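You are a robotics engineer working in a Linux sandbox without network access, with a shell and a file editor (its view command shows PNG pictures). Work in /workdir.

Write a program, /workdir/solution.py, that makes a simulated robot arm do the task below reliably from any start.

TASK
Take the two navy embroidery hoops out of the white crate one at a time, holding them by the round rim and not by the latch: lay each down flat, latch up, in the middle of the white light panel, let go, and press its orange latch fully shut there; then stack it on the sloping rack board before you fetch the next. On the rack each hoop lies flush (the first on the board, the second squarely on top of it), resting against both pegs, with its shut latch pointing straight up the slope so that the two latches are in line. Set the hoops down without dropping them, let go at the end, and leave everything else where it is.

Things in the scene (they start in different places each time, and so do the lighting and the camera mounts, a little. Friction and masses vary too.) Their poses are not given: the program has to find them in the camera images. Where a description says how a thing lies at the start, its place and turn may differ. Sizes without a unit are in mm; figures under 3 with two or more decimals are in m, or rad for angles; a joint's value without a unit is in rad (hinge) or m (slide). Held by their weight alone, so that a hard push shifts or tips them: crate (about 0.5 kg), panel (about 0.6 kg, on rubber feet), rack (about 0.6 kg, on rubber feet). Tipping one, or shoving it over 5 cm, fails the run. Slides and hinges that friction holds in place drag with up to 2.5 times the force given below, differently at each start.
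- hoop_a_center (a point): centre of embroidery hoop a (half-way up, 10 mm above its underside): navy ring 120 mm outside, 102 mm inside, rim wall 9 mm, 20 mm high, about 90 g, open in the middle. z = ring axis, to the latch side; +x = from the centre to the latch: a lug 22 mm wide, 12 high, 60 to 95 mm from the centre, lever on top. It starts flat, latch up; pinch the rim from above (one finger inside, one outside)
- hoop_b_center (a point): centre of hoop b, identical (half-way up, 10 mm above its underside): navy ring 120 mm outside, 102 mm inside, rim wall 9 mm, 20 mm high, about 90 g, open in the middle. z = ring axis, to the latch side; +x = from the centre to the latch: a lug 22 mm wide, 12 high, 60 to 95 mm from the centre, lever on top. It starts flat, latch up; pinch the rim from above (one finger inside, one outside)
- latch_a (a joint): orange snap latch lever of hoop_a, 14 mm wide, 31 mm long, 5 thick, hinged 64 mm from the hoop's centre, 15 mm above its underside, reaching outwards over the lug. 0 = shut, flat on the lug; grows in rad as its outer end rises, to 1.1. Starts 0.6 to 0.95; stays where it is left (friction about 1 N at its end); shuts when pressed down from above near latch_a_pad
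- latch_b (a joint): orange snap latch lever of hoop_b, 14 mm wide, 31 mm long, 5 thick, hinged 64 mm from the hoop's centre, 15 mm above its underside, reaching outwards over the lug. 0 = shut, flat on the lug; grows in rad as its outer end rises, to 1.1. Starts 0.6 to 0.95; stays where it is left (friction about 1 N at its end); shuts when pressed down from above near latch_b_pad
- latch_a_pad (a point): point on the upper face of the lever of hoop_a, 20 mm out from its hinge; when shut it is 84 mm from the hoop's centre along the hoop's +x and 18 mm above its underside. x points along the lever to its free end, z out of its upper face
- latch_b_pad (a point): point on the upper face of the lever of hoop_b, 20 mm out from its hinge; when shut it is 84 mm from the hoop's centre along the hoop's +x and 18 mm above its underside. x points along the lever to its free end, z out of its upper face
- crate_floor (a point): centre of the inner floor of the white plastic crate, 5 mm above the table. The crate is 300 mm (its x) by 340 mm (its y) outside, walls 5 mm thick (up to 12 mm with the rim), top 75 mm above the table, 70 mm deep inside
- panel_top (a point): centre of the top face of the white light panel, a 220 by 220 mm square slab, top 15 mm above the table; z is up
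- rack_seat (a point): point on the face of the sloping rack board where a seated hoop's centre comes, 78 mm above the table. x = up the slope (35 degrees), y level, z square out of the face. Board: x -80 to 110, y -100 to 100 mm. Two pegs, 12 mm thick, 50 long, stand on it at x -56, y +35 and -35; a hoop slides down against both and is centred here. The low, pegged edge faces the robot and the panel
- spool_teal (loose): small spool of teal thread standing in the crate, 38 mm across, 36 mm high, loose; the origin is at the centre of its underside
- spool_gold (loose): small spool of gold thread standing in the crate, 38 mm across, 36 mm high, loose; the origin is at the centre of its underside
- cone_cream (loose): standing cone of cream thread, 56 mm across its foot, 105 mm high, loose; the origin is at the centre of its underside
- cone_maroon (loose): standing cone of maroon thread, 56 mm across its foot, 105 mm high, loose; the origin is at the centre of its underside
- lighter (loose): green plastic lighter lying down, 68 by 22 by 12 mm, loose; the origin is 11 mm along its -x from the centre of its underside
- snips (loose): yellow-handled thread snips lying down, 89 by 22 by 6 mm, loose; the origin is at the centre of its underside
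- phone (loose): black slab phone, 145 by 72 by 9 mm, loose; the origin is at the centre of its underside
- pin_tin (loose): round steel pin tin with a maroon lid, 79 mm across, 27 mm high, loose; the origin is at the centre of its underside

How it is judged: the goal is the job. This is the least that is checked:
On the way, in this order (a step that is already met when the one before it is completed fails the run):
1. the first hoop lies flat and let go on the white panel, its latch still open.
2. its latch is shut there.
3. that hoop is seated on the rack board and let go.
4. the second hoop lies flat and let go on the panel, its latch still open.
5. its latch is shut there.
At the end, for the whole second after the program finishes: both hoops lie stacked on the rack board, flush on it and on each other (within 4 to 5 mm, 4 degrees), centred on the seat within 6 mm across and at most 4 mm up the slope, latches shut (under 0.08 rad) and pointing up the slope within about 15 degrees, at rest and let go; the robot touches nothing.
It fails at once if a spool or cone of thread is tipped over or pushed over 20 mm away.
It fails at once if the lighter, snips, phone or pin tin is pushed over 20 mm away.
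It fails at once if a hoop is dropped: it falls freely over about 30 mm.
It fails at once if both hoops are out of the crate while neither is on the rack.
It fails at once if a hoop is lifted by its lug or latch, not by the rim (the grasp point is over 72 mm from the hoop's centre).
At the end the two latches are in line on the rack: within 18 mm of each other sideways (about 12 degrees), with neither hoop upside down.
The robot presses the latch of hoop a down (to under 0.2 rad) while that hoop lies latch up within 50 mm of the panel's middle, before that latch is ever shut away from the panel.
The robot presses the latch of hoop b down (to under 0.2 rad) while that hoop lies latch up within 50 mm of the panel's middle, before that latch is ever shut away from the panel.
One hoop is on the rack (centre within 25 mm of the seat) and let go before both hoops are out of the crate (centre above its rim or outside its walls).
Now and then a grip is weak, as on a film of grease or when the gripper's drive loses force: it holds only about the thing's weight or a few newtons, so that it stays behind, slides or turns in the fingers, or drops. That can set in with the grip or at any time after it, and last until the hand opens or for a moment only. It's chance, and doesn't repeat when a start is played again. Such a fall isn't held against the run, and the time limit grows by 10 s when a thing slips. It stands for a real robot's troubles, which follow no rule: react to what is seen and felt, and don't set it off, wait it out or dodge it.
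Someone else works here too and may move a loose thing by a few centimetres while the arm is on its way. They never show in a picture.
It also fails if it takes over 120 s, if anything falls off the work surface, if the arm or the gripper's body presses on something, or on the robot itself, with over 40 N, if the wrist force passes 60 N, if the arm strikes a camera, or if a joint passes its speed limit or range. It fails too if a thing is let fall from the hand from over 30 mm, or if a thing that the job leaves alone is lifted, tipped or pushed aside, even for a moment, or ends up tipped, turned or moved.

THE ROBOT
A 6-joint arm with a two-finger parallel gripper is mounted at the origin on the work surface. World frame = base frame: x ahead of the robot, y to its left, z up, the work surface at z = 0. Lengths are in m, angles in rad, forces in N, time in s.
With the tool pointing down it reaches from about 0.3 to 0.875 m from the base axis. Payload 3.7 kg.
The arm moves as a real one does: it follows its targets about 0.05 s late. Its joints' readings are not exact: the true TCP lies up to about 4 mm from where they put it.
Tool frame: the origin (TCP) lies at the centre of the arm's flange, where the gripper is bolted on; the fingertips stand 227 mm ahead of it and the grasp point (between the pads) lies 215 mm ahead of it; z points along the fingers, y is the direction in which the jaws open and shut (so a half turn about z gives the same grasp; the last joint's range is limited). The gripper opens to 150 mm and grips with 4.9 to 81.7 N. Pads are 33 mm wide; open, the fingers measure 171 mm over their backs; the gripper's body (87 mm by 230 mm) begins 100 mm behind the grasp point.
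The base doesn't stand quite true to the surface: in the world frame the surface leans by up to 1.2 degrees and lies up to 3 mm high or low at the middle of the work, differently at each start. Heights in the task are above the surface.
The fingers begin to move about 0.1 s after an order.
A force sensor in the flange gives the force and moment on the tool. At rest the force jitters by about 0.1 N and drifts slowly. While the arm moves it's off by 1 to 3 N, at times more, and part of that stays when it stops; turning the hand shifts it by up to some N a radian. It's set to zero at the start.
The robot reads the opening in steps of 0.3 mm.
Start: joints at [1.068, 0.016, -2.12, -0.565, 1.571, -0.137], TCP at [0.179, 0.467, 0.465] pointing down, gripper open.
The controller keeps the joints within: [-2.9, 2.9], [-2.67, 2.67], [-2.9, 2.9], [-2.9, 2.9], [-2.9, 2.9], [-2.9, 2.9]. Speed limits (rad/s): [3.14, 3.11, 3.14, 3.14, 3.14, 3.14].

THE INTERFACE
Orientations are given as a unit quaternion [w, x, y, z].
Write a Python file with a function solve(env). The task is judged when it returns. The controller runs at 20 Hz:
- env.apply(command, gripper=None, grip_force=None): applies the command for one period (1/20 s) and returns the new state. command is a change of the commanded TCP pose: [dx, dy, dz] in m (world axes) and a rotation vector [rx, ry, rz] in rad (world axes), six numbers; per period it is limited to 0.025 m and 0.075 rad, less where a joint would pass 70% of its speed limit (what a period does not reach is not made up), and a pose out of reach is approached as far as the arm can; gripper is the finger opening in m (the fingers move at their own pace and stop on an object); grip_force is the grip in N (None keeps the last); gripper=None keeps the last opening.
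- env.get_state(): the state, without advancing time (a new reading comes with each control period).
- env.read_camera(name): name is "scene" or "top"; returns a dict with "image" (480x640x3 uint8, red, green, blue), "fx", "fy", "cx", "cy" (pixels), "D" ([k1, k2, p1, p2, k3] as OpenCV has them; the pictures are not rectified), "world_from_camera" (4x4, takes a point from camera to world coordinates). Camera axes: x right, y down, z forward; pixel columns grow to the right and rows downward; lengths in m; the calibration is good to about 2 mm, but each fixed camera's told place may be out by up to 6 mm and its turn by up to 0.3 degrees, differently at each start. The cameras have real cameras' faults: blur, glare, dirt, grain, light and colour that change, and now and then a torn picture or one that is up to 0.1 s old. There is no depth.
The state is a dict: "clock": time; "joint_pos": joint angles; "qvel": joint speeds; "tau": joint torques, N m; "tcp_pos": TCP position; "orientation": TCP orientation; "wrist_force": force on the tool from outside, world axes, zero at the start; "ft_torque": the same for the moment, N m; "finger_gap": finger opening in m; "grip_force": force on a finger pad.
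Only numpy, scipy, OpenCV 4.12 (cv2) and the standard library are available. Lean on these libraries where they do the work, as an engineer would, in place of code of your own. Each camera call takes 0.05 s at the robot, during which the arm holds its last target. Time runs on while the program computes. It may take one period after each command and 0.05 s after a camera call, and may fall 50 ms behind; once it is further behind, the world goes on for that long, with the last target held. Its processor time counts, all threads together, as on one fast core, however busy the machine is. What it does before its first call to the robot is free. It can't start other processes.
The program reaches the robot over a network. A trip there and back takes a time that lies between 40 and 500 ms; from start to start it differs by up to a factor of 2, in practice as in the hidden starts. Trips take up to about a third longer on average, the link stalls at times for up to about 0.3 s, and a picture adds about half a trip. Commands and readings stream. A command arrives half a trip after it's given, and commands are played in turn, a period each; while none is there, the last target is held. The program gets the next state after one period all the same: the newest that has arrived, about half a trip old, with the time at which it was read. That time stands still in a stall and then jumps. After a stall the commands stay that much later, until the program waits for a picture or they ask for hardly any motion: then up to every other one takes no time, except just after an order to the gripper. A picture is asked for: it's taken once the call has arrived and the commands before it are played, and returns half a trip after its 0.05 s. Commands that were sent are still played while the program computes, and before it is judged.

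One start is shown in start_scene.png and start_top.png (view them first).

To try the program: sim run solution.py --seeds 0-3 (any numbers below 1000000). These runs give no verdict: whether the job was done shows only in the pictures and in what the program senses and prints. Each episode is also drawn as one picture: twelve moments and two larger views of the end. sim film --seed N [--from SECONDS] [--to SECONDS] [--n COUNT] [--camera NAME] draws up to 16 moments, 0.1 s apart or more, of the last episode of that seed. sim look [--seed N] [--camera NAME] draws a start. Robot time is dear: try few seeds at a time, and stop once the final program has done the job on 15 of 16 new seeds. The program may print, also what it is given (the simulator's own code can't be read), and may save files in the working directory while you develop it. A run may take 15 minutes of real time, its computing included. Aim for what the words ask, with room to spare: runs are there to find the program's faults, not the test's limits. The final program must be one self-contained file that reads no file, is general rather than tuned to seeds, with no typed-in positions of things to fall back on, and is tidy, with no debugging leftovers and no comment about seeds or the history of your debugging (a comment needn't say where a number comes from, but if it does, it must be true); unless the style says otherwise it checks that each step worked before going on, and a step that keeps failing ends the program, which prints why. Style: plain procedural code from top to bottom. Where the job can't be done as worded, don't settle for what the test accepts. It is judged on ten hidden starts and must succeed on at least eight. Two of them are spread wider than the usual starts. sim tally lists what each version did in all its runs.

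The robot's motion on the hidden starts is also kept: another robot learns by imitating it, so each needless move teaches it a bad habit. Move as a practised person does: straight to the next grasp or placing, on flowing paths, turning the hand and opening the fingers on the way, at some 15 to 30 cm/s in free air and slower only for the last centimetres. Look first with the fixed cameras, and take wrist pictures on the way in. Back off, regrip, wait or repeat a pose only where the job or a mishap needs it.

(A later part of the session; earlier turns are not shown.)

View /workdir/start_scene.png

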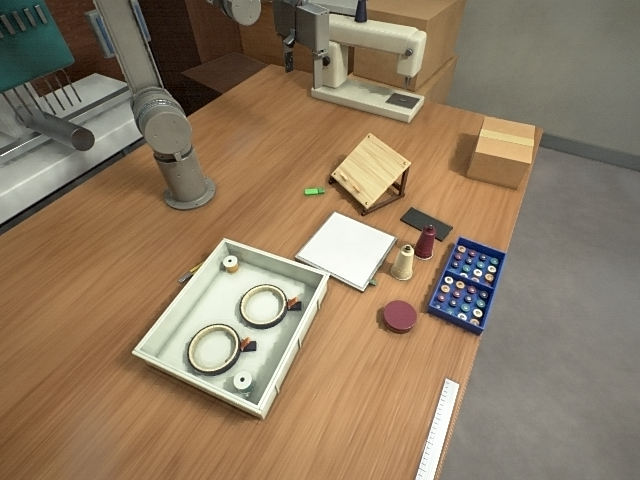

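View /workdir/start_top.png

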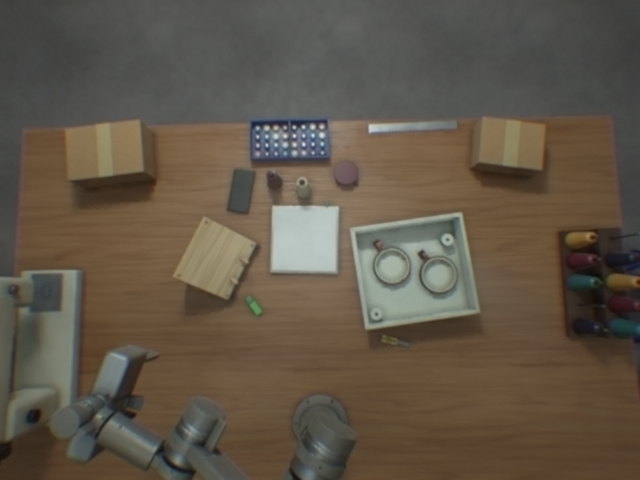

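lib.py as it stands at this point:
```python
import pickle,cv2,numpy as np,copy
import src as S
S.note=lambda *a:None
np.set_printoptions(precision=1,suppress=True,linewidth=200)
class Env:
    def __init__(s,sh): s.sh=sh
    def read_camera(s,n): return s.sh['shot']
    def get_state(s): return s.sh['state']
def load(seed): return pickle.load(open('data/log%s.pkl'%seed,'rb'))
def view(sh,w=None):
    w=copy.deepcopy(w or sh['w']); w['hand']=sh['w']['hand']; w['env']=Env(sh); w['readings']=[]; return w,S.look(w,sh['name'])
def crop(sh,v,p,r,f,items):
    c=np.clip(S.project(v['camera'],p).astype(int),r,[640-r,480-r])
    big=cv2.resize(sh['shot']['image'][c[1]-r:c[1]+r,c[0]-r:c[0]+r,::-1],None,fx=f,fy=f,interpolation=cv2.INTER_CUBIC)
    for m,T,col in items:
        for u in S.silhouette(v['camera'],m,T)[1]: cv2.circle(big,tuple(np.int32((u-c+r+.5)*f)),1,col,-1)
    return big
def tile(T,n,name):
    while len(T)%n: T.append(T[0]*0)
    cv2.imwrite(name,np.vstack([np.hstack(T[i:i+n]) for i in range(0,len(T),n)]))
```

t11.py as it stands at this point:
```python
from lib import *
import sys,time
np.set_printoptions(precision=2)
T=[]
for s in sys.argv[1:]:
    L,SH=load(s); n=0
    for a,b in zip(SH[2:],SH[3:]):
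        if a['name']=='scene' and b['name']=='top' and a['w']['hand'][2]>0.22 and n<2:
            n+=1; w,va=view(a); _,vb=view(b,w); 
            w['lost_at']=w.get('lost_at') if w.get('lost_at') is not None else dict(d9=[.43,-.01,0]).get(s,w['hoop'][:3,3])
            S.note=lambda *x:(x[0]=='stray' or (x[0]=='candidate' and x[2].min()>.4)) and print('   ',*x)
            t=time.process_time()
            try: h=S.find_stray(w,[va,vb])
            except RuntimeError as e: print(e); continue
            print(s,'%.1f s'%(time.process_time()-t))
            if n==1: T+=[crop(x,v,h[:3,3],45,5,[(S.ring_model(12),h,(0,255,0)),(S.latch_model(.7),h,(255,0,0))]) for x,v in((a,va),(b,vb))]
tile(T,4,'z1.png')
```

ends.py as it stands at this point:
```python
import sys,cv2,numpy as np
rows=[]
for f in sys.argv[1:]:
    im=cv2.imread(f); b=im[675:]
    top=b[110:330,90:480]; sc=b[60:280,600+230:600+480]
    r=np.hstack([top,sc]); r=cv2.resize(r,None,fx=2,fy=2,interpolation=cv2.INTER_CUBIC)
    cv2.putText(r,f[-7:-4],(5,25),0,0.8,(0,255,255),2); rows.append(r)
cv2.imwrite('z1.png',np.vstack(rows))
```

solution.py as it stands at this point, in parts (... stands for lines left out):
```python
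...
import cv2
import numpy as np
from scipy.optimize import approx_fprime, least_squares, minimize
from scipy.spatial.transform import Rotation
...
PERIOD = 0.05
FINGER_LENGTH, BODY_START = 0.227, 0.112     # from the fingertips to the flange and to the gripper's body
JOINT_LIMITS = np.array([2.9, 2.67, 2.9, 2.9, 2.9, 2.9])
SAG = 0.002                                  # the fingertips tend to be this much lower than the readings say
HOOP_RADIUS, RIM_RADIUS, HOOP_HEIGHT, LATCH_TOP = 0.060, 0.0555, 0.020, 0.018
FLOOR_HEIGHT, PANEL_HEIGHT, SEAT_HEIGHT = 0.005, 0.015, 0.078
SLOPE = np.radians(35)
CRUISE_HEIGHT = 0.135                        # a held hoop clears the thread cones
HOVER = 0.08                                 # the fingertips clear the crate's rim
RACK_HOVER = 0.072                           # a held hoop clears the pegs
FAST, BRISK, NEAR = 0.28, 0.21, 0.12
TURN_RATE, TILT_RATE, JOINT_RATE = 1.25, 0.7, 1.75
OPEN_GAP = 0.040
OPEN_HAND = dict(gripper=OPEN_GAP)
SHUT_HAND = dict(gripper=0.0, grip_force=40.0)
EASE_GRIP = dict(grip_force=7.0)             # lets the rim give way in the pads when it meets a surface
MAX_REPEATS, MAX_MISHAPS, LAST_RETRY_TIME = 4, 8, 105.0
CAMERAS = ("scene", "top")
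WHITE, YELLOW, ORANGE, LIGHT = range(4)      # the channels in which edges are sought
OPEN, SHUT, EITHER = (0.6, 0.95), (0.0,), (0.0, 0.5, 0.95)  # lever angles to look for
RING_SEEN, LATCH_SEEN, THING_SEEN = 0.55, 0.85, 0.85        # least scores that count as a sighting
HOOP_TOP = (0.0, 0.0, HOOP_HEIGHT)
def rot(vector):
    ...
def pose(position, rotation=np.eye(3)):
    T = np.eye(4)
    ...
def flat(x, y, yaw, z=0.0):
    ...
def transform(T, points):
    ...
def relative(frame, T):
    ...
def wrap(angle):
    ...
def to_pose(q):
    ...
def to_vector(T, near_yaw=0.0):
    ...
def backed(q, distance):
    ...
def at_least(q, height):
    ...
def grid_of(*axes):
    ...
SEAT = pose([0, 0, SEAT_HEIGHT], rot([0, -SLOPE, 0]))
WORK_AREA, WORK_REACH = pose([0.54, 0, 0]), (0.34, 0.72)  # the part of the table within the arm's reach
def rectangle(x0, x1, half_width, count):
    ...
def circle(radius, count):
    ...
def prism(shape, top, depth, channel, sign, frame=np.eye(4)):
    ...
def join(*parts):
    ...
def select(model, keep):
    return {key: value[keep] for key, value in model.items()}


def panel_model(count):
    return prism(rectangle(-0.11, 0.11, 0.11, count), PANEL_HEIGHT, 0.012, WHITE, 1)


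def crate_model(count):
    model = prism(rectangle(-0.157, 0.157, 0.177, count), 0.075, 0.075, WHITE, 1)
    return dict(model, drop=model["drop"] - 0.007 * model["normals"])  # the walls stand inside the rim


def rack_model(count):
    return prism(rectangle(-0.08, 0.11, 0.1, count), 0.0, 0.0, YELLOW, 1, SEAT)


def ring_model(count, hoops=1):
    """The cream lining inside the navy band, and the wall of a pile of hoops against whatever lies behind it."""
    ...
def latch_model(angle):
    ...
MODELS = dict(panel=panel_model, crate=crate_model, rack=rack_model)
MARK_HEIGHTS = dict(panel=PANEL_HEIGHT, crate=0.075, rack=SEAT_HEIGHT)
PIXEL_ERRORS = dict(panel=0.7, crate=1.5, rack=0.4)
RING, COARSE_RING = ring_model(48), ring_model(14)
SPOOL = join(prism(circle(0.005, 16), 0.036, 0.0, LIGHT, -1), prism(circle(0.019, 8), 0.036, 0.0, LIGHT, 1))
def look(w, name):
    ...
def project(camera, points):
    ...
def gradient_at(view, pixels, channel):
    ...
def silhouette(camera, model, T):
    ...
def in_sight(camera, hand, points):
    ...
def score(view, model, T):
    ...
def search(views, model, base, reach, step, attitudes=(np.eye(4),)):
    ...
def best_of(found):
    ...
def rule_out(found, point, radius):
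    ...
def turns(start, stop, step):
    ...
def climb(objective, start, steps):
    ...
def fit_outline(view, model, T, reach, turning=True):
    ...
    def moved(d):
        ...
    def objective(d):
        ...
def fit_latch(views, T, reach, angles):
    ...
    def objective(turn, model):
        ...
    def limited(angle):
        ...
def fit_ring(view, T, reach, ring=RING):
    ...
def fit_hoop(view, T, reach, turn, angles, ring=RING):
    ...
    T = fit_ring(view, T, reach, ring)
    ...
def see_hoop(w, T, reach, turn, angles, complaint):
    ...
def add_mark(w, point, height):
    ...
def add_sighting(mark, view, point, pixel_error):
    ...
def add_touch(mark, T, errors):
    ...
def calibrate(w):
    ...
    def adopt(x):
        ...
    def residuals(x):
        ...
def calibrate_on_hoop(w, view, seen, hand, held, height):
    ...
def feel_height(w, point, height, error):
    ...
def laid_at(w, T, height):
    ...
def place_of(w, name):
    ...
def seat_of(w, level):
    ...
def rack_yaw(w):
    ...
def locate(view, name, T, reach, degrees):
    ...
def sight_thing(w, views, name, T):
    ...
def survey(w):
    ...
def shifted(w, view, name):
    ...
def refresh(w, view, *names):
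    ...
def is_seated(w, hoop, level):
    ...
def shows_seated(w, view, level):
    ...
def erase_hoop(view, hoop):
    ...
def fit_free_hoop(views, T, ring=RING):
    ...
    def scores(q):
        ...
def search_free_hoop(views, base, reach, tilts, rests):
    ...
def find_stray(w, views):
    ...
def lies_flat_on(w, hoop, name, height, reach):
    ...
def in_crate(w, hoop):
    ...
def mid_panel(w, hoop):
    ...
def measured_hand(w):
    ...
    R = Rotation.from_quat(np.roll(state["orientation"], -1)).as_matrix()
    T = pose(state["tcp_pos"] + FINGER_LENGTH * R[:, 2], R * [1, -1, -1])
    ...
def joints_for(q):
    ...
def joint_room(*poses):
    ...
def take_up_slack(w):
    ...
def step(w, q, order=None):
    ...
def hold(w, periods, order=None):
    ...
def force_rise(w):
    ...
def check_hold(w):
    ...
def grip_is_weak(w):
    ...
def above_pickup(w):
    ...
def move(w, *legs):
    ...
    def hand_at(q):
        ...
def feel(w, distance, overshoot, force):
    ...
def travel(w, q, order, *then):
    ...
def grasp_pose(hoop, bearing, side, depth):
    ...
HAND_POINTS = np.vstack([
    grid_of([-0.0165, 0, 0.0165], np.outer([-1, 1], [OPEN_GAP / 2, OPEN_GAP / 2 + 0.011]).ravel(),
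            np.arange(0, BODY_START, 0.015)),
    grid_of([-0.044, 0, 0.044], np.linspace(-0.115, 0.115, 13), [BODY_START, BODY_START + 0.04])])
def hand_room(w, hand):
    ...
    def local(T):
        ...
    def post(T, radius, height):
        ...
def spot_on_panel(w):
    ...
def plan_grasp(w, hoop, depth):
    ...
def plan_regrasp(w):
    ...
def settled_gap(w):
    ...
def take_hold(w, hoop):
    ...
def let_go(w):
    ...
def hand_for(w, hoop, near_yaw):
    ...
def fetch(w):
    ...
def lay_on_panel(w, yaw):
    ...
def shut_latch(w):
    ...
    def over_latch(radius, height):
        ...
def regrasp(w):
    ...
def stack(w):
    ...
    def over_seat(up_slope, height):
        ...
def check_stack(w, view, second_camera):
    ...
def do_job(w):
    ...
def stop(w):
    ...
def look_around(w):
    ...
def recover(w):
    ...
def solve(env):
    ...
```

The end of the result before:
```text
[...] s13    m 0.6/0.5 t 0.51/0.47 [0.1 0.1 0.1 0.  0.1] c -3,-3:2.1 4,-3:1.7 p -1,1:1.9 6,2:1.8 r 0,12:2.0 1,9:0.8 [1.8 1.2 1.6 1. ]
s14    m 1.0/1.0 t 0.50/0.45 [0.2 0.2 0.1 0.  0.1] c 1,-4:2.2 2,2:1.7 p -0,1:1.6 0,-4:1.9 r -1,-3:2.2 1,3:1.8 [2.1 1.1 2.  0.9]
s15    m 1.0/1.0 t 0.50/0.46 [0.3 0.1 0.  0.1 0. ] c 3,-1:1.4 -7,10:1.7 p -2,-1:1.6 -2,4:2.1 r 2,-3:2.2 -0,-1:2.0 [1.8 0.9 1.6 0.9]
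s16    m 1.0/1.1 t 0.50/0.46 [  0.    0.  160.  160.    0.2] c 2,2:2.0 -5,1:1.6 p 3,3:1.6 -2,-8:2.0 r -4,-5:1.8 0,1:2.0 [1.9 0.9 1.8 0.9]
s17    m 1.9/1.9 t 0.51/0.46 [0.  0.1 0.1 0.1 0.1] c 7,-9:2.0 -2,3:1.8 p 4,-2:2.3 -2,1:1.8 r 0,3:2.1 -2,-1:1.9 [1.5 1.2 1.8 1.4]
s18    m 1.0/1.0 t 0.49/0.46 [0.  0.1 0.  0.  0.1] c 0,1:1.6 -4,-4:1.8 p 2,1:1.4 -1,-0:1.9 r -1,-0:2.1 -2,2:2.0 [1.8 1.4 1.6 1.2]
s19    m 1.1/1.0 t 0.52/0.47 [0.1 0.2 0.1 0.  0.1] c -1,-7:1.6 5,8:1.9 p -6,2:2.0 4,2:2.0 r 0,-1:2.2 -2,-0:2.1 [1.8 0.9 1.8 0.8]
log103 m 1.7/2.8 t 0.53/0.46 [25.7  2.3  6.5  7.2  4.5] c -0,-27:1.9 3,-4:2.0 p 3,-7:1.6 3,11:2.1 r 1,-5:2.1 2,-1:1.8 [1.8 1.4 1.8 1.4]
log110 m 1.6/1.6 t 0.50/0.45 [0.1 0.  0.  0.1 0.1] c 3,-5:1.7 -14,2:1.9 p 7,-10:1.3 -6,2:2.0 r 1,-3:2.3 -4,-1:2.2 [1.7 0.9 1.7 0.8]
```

```bash
cd /workdir && cat > t20.py <<'E'
from lib import *
T=[]
for s in (1,110,10,103):
    L,SH=load(s); sh=SH[0]
    class E2:
        def read_camera(s,n): return [x for x in SH if x['name']==n][0]['shot']
        def get_state(s): return SH[0]['state']
    st=SH[0]['state']
    w=dict(env=E2(),state=st,readings=[st],cameras={},things={},table=S.pose([0,0,S.SAG])); w['hand']=S.measured_hand(w); S.survey(w)
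    v=S.look(w,'scene'); c=S.place_of(w,'crate'); m=S.crate_model(24)
    for k in range(4):
        mm=S.select(m,np.arange(96)//24==k)
        ax=np.array([0,1,0]) if k<2 else np.array([1,0,0])
        print(s,k,np.array([S.score(v,mm,c@S.pose(ax*d*1e-3)) for d in range(-36,37,3)]))
    T.append(crop(sh,v,c[:3,3],130,3,[(m,c,(0,0,255))]))
tile(T,2,'z1.png')
E
python3 t20.py
```

View /workdir/z1.png

```text
1 0 [ 0.   0.   0.   0.1  0.1  0.3  0.5  1.   1.7  1.8  1.1  0.4  0.1 -0.1 -0.2 -0.1 -0.1 -0.1 -0.1 -0.1 -0.1 -0.   0.1  0.2  0.3]
1 1 [ 0.2  0.4  0.7  0.9  1.2  1.2  1.   0.   0.1 -0.1  0.   0.1  1.   2.2  1.5  0.6  0.4  0.2  0.2  0.1 -0.1 -0.1 -0.1  0.   0.1]
1 2 [ 0.3  0.3  0.2  0.1  0.2  0.1  0.  -0.   0.1  0.3  0.8  1.9  1.9  0.9  0.5  0.2  0.  -0.1 -0.2  0.   0.3  0.3  0.4  0.2  0.1]
1 3 [0.1 0.  0.  0.1 0.  0.  0.  0.  0.1 0.2 0.4 1.2 2.2 1.4 0.6 0.3 0.2 0.3 0.5 0.7 0.4 0.5 0.5 0.3 0.3]
110 0 [-0.3 -0.2 -0.1 -0.2 -0.1 -0.1 -0.1 -0.1 -0.   0.1  0.2  0.6  0.8  0.6  0.3  0.2  0.  -0.  -0.   0.   0.1  0.1  0.1  0.1  0.1]
110 1 [-0.   0.   0.   0.   0.   0.1  0.1 -0.  -0.   0.1  0.4  1.4  1.2  0.2  0.   0.  -0.5 -1.5 -0.8 -0.3  0.2  0.7  0.9  0.9  0.3]
110 2 [ 0.1  0.1  0.1  0.2  0.1  0.   0.  -0.   0.   0.3  0.7  1.5  2.2  1.3  0.4  0.1 -0.2 -0.3 -0.2 -0.2 -0.1 -0.1 -0.1 -0.1 -0. ]
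110 3 [ 0.   0.1  0.1  0.1  0.1 -0.  -0.1 -0.1 -0.1 -0.1  0.1  0.6  2.1  1.8  0.7  0.2  0.  -0.  -0.  -0.  -0.1  0.   0.1  0.2  0.1]
10 0 [ 0.3  0.2  0.3  0.2  0.2  0.1  0.   0.  -0.1 -0.2  0.1  0.5  1.2  2.1  1.8  0.9  0.4  0.2 -0.1 -0.4 -0.6 -0.7 -0.7 -0.7 -0.6]
10 1 [ 0.2  0.2  0.1 -0.   0.2  0.1  0.1  0.1 -0.   0.1  0.7  2.3  1.   0.3  0.2  0.1  0.1 -0.2 -0.3 -0.1 -0.1 -0.1  0.  -0.1 -0. ]
10 2 [ 0.2  0.   0.1 -0.1  0.1  0.2  0.2  0.2  0.1  0.3  0.8  1.7  1.8  1.   0.6  0.3  0.1 -0.  -0.1 -0.1 -0.1 -0.   0.1  0.1  0.2]
10 3 [ 0.1  0.1  0.  -0.   0.   0.1  0.1  0.2  0.6  1.2  1.   0.9  2.   0.9 -0.4  0.3  0.4 -0.  -0.1  0.1  0.   0.2  0.6 -0.3  0.1]
103 0 [ 0.   0.1  0.1  0.1  0.   0.  -0.1 -0.4 -0.7 -0.2  0.1  0.7  1.6  1.1  0.1 -0.2 -0.3 -0.4 -0.4 -0.3 -0.2 -0.   0.   0.   0. ]
103 1 [ 0.1  0.1 -0.  -0.2 -0.2 -0.2 -0.  -0.1 -0.  -0.1  0.1  2.1  1.1  0.2  0.   0.1 -0.3 -0.5 -0.3 -0.1 -0.2 -0.1 -0.  -0.2  0. ]
103 2 [ 0.1  0.1 -0.  -0.1  0.  -0.   0.   0.   0.1  0.3  0.8  1.4  2.   1.3  0.4  0.3 -0.5 -0.8 -0.4 -0.3 -0.2 -0.1 -0.   0.1  0.2]
103 3 [ 0.2  0.1 -0.   0.  -0.  -0.3 -0.2  0.1  0.1  0.4  1.1  1.5  2.   1.1 -0.2  0.1  0.3 -0.1 -0.2  0.   0.3  0.2  0.  -0.3 -0. ]
```

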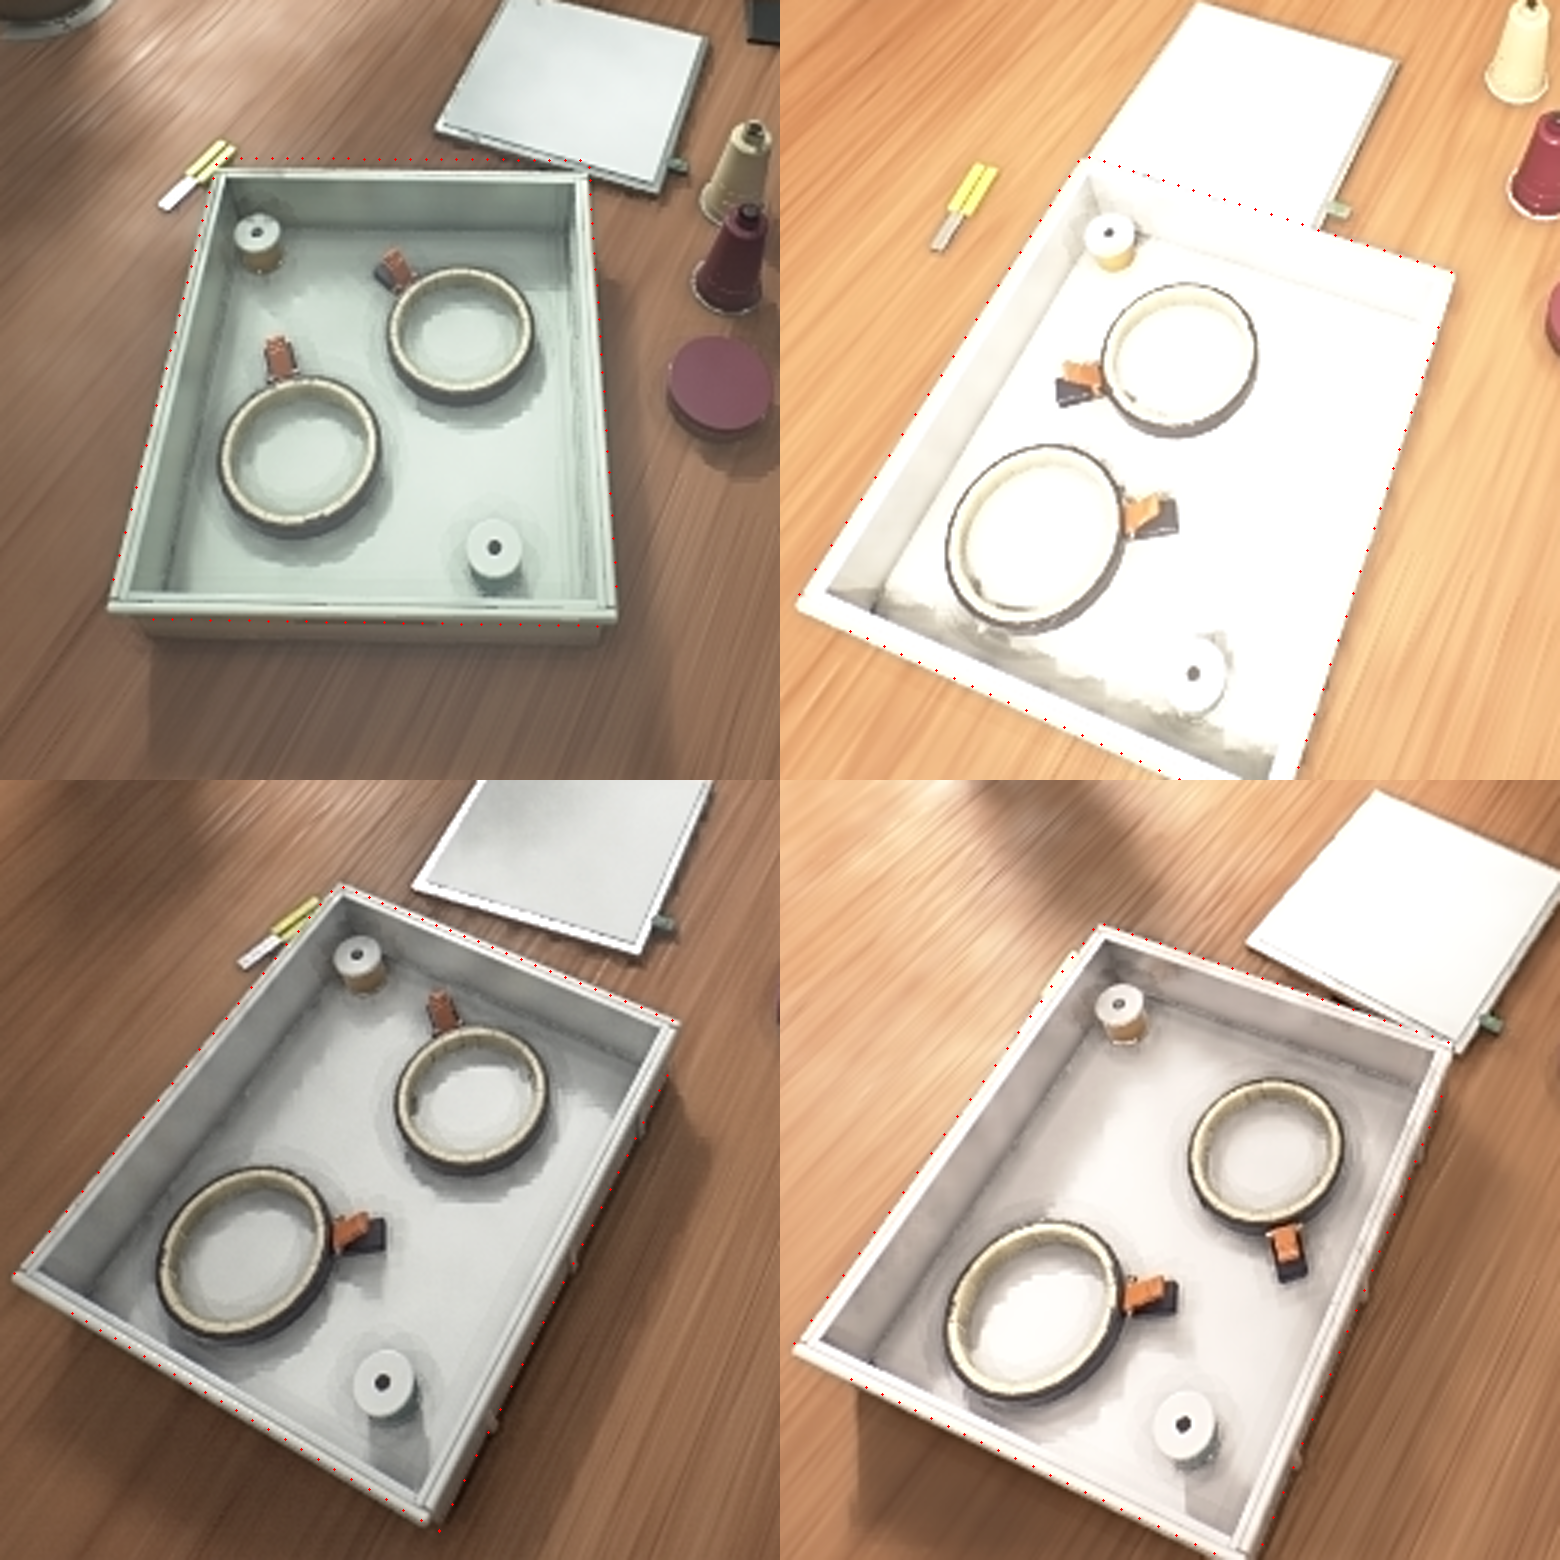

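```bash
cd /workdir && cat > t21.py <<'E'
from lib import *
import glob
st=load(103)[1][0]['state']
D={('s%d'%s):pickle.load(open('data/s%d.pkl'%s,'rb')) for s in range(20)}
for k in (103,110): D[k]={x['name']:x['shot'] for x in load(k)[1][:2]}
class E2:
    def __init__(s,d): s.d=d
    def read_camera(s,n): return s.d[n]
    def get_state(s): return st
old=S.crate_model
V=dict(old=old,rim=lambda c:S.prism(S.rectangle(-.157,.157,.177,c),.075,.006,S.WHITE,1))
V['both']=lambda c:S.join(old(c),V['rim'](c))
for k,d in D.items():
    out=[]
    for nm,f in V.items():
        S.crate_model=S.MODELS['crate']=f
        N=[]; S.note=lambda *a:N.append(a)
        w=dict(env=E2(d),state=st,readings=[st],cameras={},things={},table=S.pose([0,0,S.SAG])); w['hand']=S.measured_hand(w)
        m=S.survey(w); mk=w['marks'][0]; p=S.transform(w['table'],mk['at'])
        res=max(np.linalg.norm(S.project(w['cameras'][n],p)-v[0]) for n,v in mk['seen'].items())
        out.append('%s m%.1f res%.1f (%.0f,%.0f) sc %s'%(nm,m,res,*(mk['at'][:2]*1e3),[float('%.1f'%x[1]) for x in N[0][2]]))
    print(str(k).ljust(4),' | '.join(out))
E
python3 t21.py
```

```text
s0   old m1.3 res2.2 (461,-317) sc [1.6, 1.6] | rim m1.3 res0.8 (459,-319) sc [1.8, 1.7] | both m1.3 res0.5 (459,-319) sc [1.7, 1.6]
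s1   old m1.2 res2.2 (583,-239) sc [1.6, 1.7] | rim m0.8 res0.4 (587,-248) sc [2.1, 1.8] | both m0.8 res0.5 (587,-248) sc [1.9, 1.7]
s2   old m1.2 res0.6 (541,-306) sc [1.9, 1.8] | rim m1.2 res1.0 (544,-305) sc [2.0, 1.9] | both m1.2 res0.4 (542,-305) sc [1.9, 1.9]
s3   old m1.1 res1.4 (454,-225) sc [1.9, 1.6] | rim m1.1 res0.8 (457,-227) sc [1.9, 1.8] | both m1.1 res0.6 (456,-228) sc [1.9, 1.7]
s4   old m0.9 res1.7 (464,-253) sc [1.6, 1.8] | rim m0.6 res1.0 (465,-256) sc [1.4, 1.9] | both m0.6 res1.1 (465,-255) sc [1.5, 1.8]
s5   old m1.8 res2.4 (500,-276) sc [2.1, 1.4] | rim m1.8 res0.7 (499,-278) sc [2.0, 1.7] | both m1.8 res0.6 (499,-279) sc [2.0, 1.5]
s6   old m0.7 res0.5 (587,-295) sc [1.9, 1.8] | rim m0.7 res0.4 (587,-297) sc [2.1, 1.8] | both m0.7 res0.3 (587,-296) sc [1.9, 1.8]
s7   old m1.1 res1.3 (542,-372) sc [1.7, 1.7] | rim m1.1 res0.7 (543,-372) sc [1.4, 1.9] | both m1.1 res0.8 (543,-372) sc [1.6, 1.8]
s8   old m0.6 res0.9 (505,-357) sc [2.0, 1.8] | rim m0.9 res1.5 (505,-357) sc [2.0, 1.7] | both m0.7 res1.1 (505,-358) sc [2.0, 1.7]
s9   old m0.9 res1.0 (601,-310) sc [1.9, 1.9] | rim m0.9 res0.7 (599,-311) sc [2.2, 1.8] | both m0.9 res0.5 (599,-311) sc [1.9, 1.8]
s10  old m1.2 res1.9 (521,-351) sc [1.7, 1.9] | rim m0.8 res0.7 (521,-348) sc [1.9, 1.9] | both m0.8 res0.7 (521,-348) sc [1.7, 1.9]
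s11  old m0.5 res0.0 (458,-427) sc [2.2, 1.1] | rim m0.5 res0.0 (457,-426) sc [2.1, 1.2] | both m0.5 res0.0 (457,-426) sc [2.1, 1.1]
s12  old m1.2 res2.3 (583,-275) sc [2.1, 1.6] | rim m1.0 res1.2 (586,-276) sc [2.1, 1.8] | both m1.0 res1.6 (586,-275) sc [2.1, 1.6]
s13  old m0.6 res0.3 (463,-207) sc [2.1, 1.7] | rim m0.5 res0.1 (464,-207) sc [2.0, 1.7] | both m0.5 res0.2 (463,-207) sc [2.0, 1.7]
s14  old m1.0 res1.6 (530,-345) sc [2.2, 1.7] | rim m1.3 res2.2 (530,-345) sc [2.1, 1.6] | both m1.1 res1.8 (530,-345) sc [2.1, 1.6]
s15  old m1.0 res1.4 (551,-381) sc [1.4, 1.7] | rim m1.0 res1.5 (554,-383) sc [1.4, 1.8] | both m1.0 res1.4 (553,-383) sc [1.4, 1.8]
s16  old m1.0 res1.3 (556,-263) sc [2.0, 1.6] | rim m1.1 res0.7 (556,-263) sc [1.9, 1.7] | both m1.1 res1.1 (556,-263) sc [1.9, 1.7]
s17  old m1.9 res0.4 (537,-302) sc [2.0, 1.8] | rim m1.9 res0.5 (537,-303) sc [2.1, 1.9] | both m1.9 res0.4 (537,-302) sc [2.0, 1.9]
s18  old m1.0 res1.5 (557,-247) sc [1.6, 1.8] | rim m0.4 res0.0 (557,-254) sc [1.9, 1.9] | both m0.5 res0.3 (558,-254) sc [1.6, 1.9]
s19  old m1.1 res1.7 (433,-284) sc [1.6, 1.9] | rim m0.7 res0.8 (433,-285) sc [2.0, 2.0] | both m0.7 res1.1 (433,-285) sc [1.8, 1.9]
103  old m1.7 res0.9 (524,-365) sc [1.9, 2.0] | rim m1.8 res0.3 (526,-363) sc [1.8, 2.0] | both m1.7 res0.7 (525,-364) sc [1.6, 2.0]
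110  old m1.6 res0.8 (584,-357) sc [1.7, 1.9] | rim m1.6 res0.8 (582,-355) sc [1.5, 1.9] | both m1.6 res0.7 (583,-356) sc [1.5, 1.9]
```

```bash
cd /workdir && python3 - <<'E'
s=open('src.py').read()
old=s[s.index("def crate_model(count):"):s.index("def rack_model")]
s=s.replace(old,'''def crate_model(count):
    """The rim alone, as the foot of the walls is often lost in shadow."""
    return prism(rectangle(-0.157, 0.157, 0.177, count), 0.075, 0.006, WHITE, 1)


''')
open('src.py','w').write(s)
E
python3 t11.py d9 d1 d6 d8 2>&1 | grep -i -E "stray|error" | head
grep -v '# DEV' src.py > solution.py; python3 -m py_compile solution.py; awk 'length>120{print FILENAME": "FNR": "length}' solution.py; grep -n -i -E "seed|debug|DEV|note\(" solution.py; sim run solution.py --seeds 200-203 | tee data/final_200.txt; python3 ends.py pics/film_*_20[0-3].png
```

View /workdir/z1.png

```text
    stray [466.75  -1.84  19.73   2.6    1.43  48.74] 0.9101919237047955 True
    stray [466.71  -1.69  19.14   3.34   1.7   48.74] 0.9114533137003284 True
    stray [537.92 444.09  95.52  27.83 -17.9   49.96] 1.0046275966409042 True
    stray [537.93 444.09  95.55  27.92 -17.78  50.09] 0.9931894591351033 True
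    stray [464.58 323.31  99.61  31.7   -9.14  55.44] 0.8871285500911138 True
    stray [464.57 323.46  99.45  31.94  -9.39  54.59] 0.8552183750916365 True
    stray [ 478.53 -445.02    7.32   -1.29    1.69  166.57] 1.0266857109152785 True
seed 200: ran (51.23 s, 1.25 s of it while the program computed)
  peaks (forces smoothed over 0.04 s; joint_speed as a share of its limit): {'wrist_N': 21.15, 'joint_speed': 0.41}
  printed:
    done: both hoops are stacked on the rack with their latches shut
seed 201: ran (46.47 s, 1.2 s of it while the program computed)
  peaks (forces smoothed over 0.04 s; joint_speed as a share of its limit): {'wrist_N': 17.54, 'joint_speed': 0.57}
  printed:
    done: both hoops are stacked on the rack with their latches shut
seed 202: ran (48.78 s, 1.57 s of it while the program computed)
  peaks (forces smoothed over 0.04 s; joint_speed as a share of its limit): {'wrist_N': 21.96, 'joint_speed': 0.58}
  printed:
    the panel has been moved
    at 6.8 s: the grip has gone weak
    the panel has been moved
    done: both hoops are stacked on the rack with their latches shut
seed 203: ran (49.57 s, 1.32 s of it while the program computed)
  peaks (forces smoothed over 0.04 s; joint_speed as a share of its limit): {'wrist_N': 21.3, 'joint_speed': 0.52}; upsets: ['panel was moved 23 mm at 3.6 s']
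  printed:
    the panel has been moved
    done: both hoops are stacked on the rack with their latches shut
seed 200 drawn, picture: /workdir/pics/film_57_200.png
seed 201 drawn, picture: /workdir/pics/film_57_201.png
seed 202 drawn, picture: /workdir/pics/film_57_202.png
seed 203 drawn, picture: /workdir/pics/film_57_203.png
4 run
```

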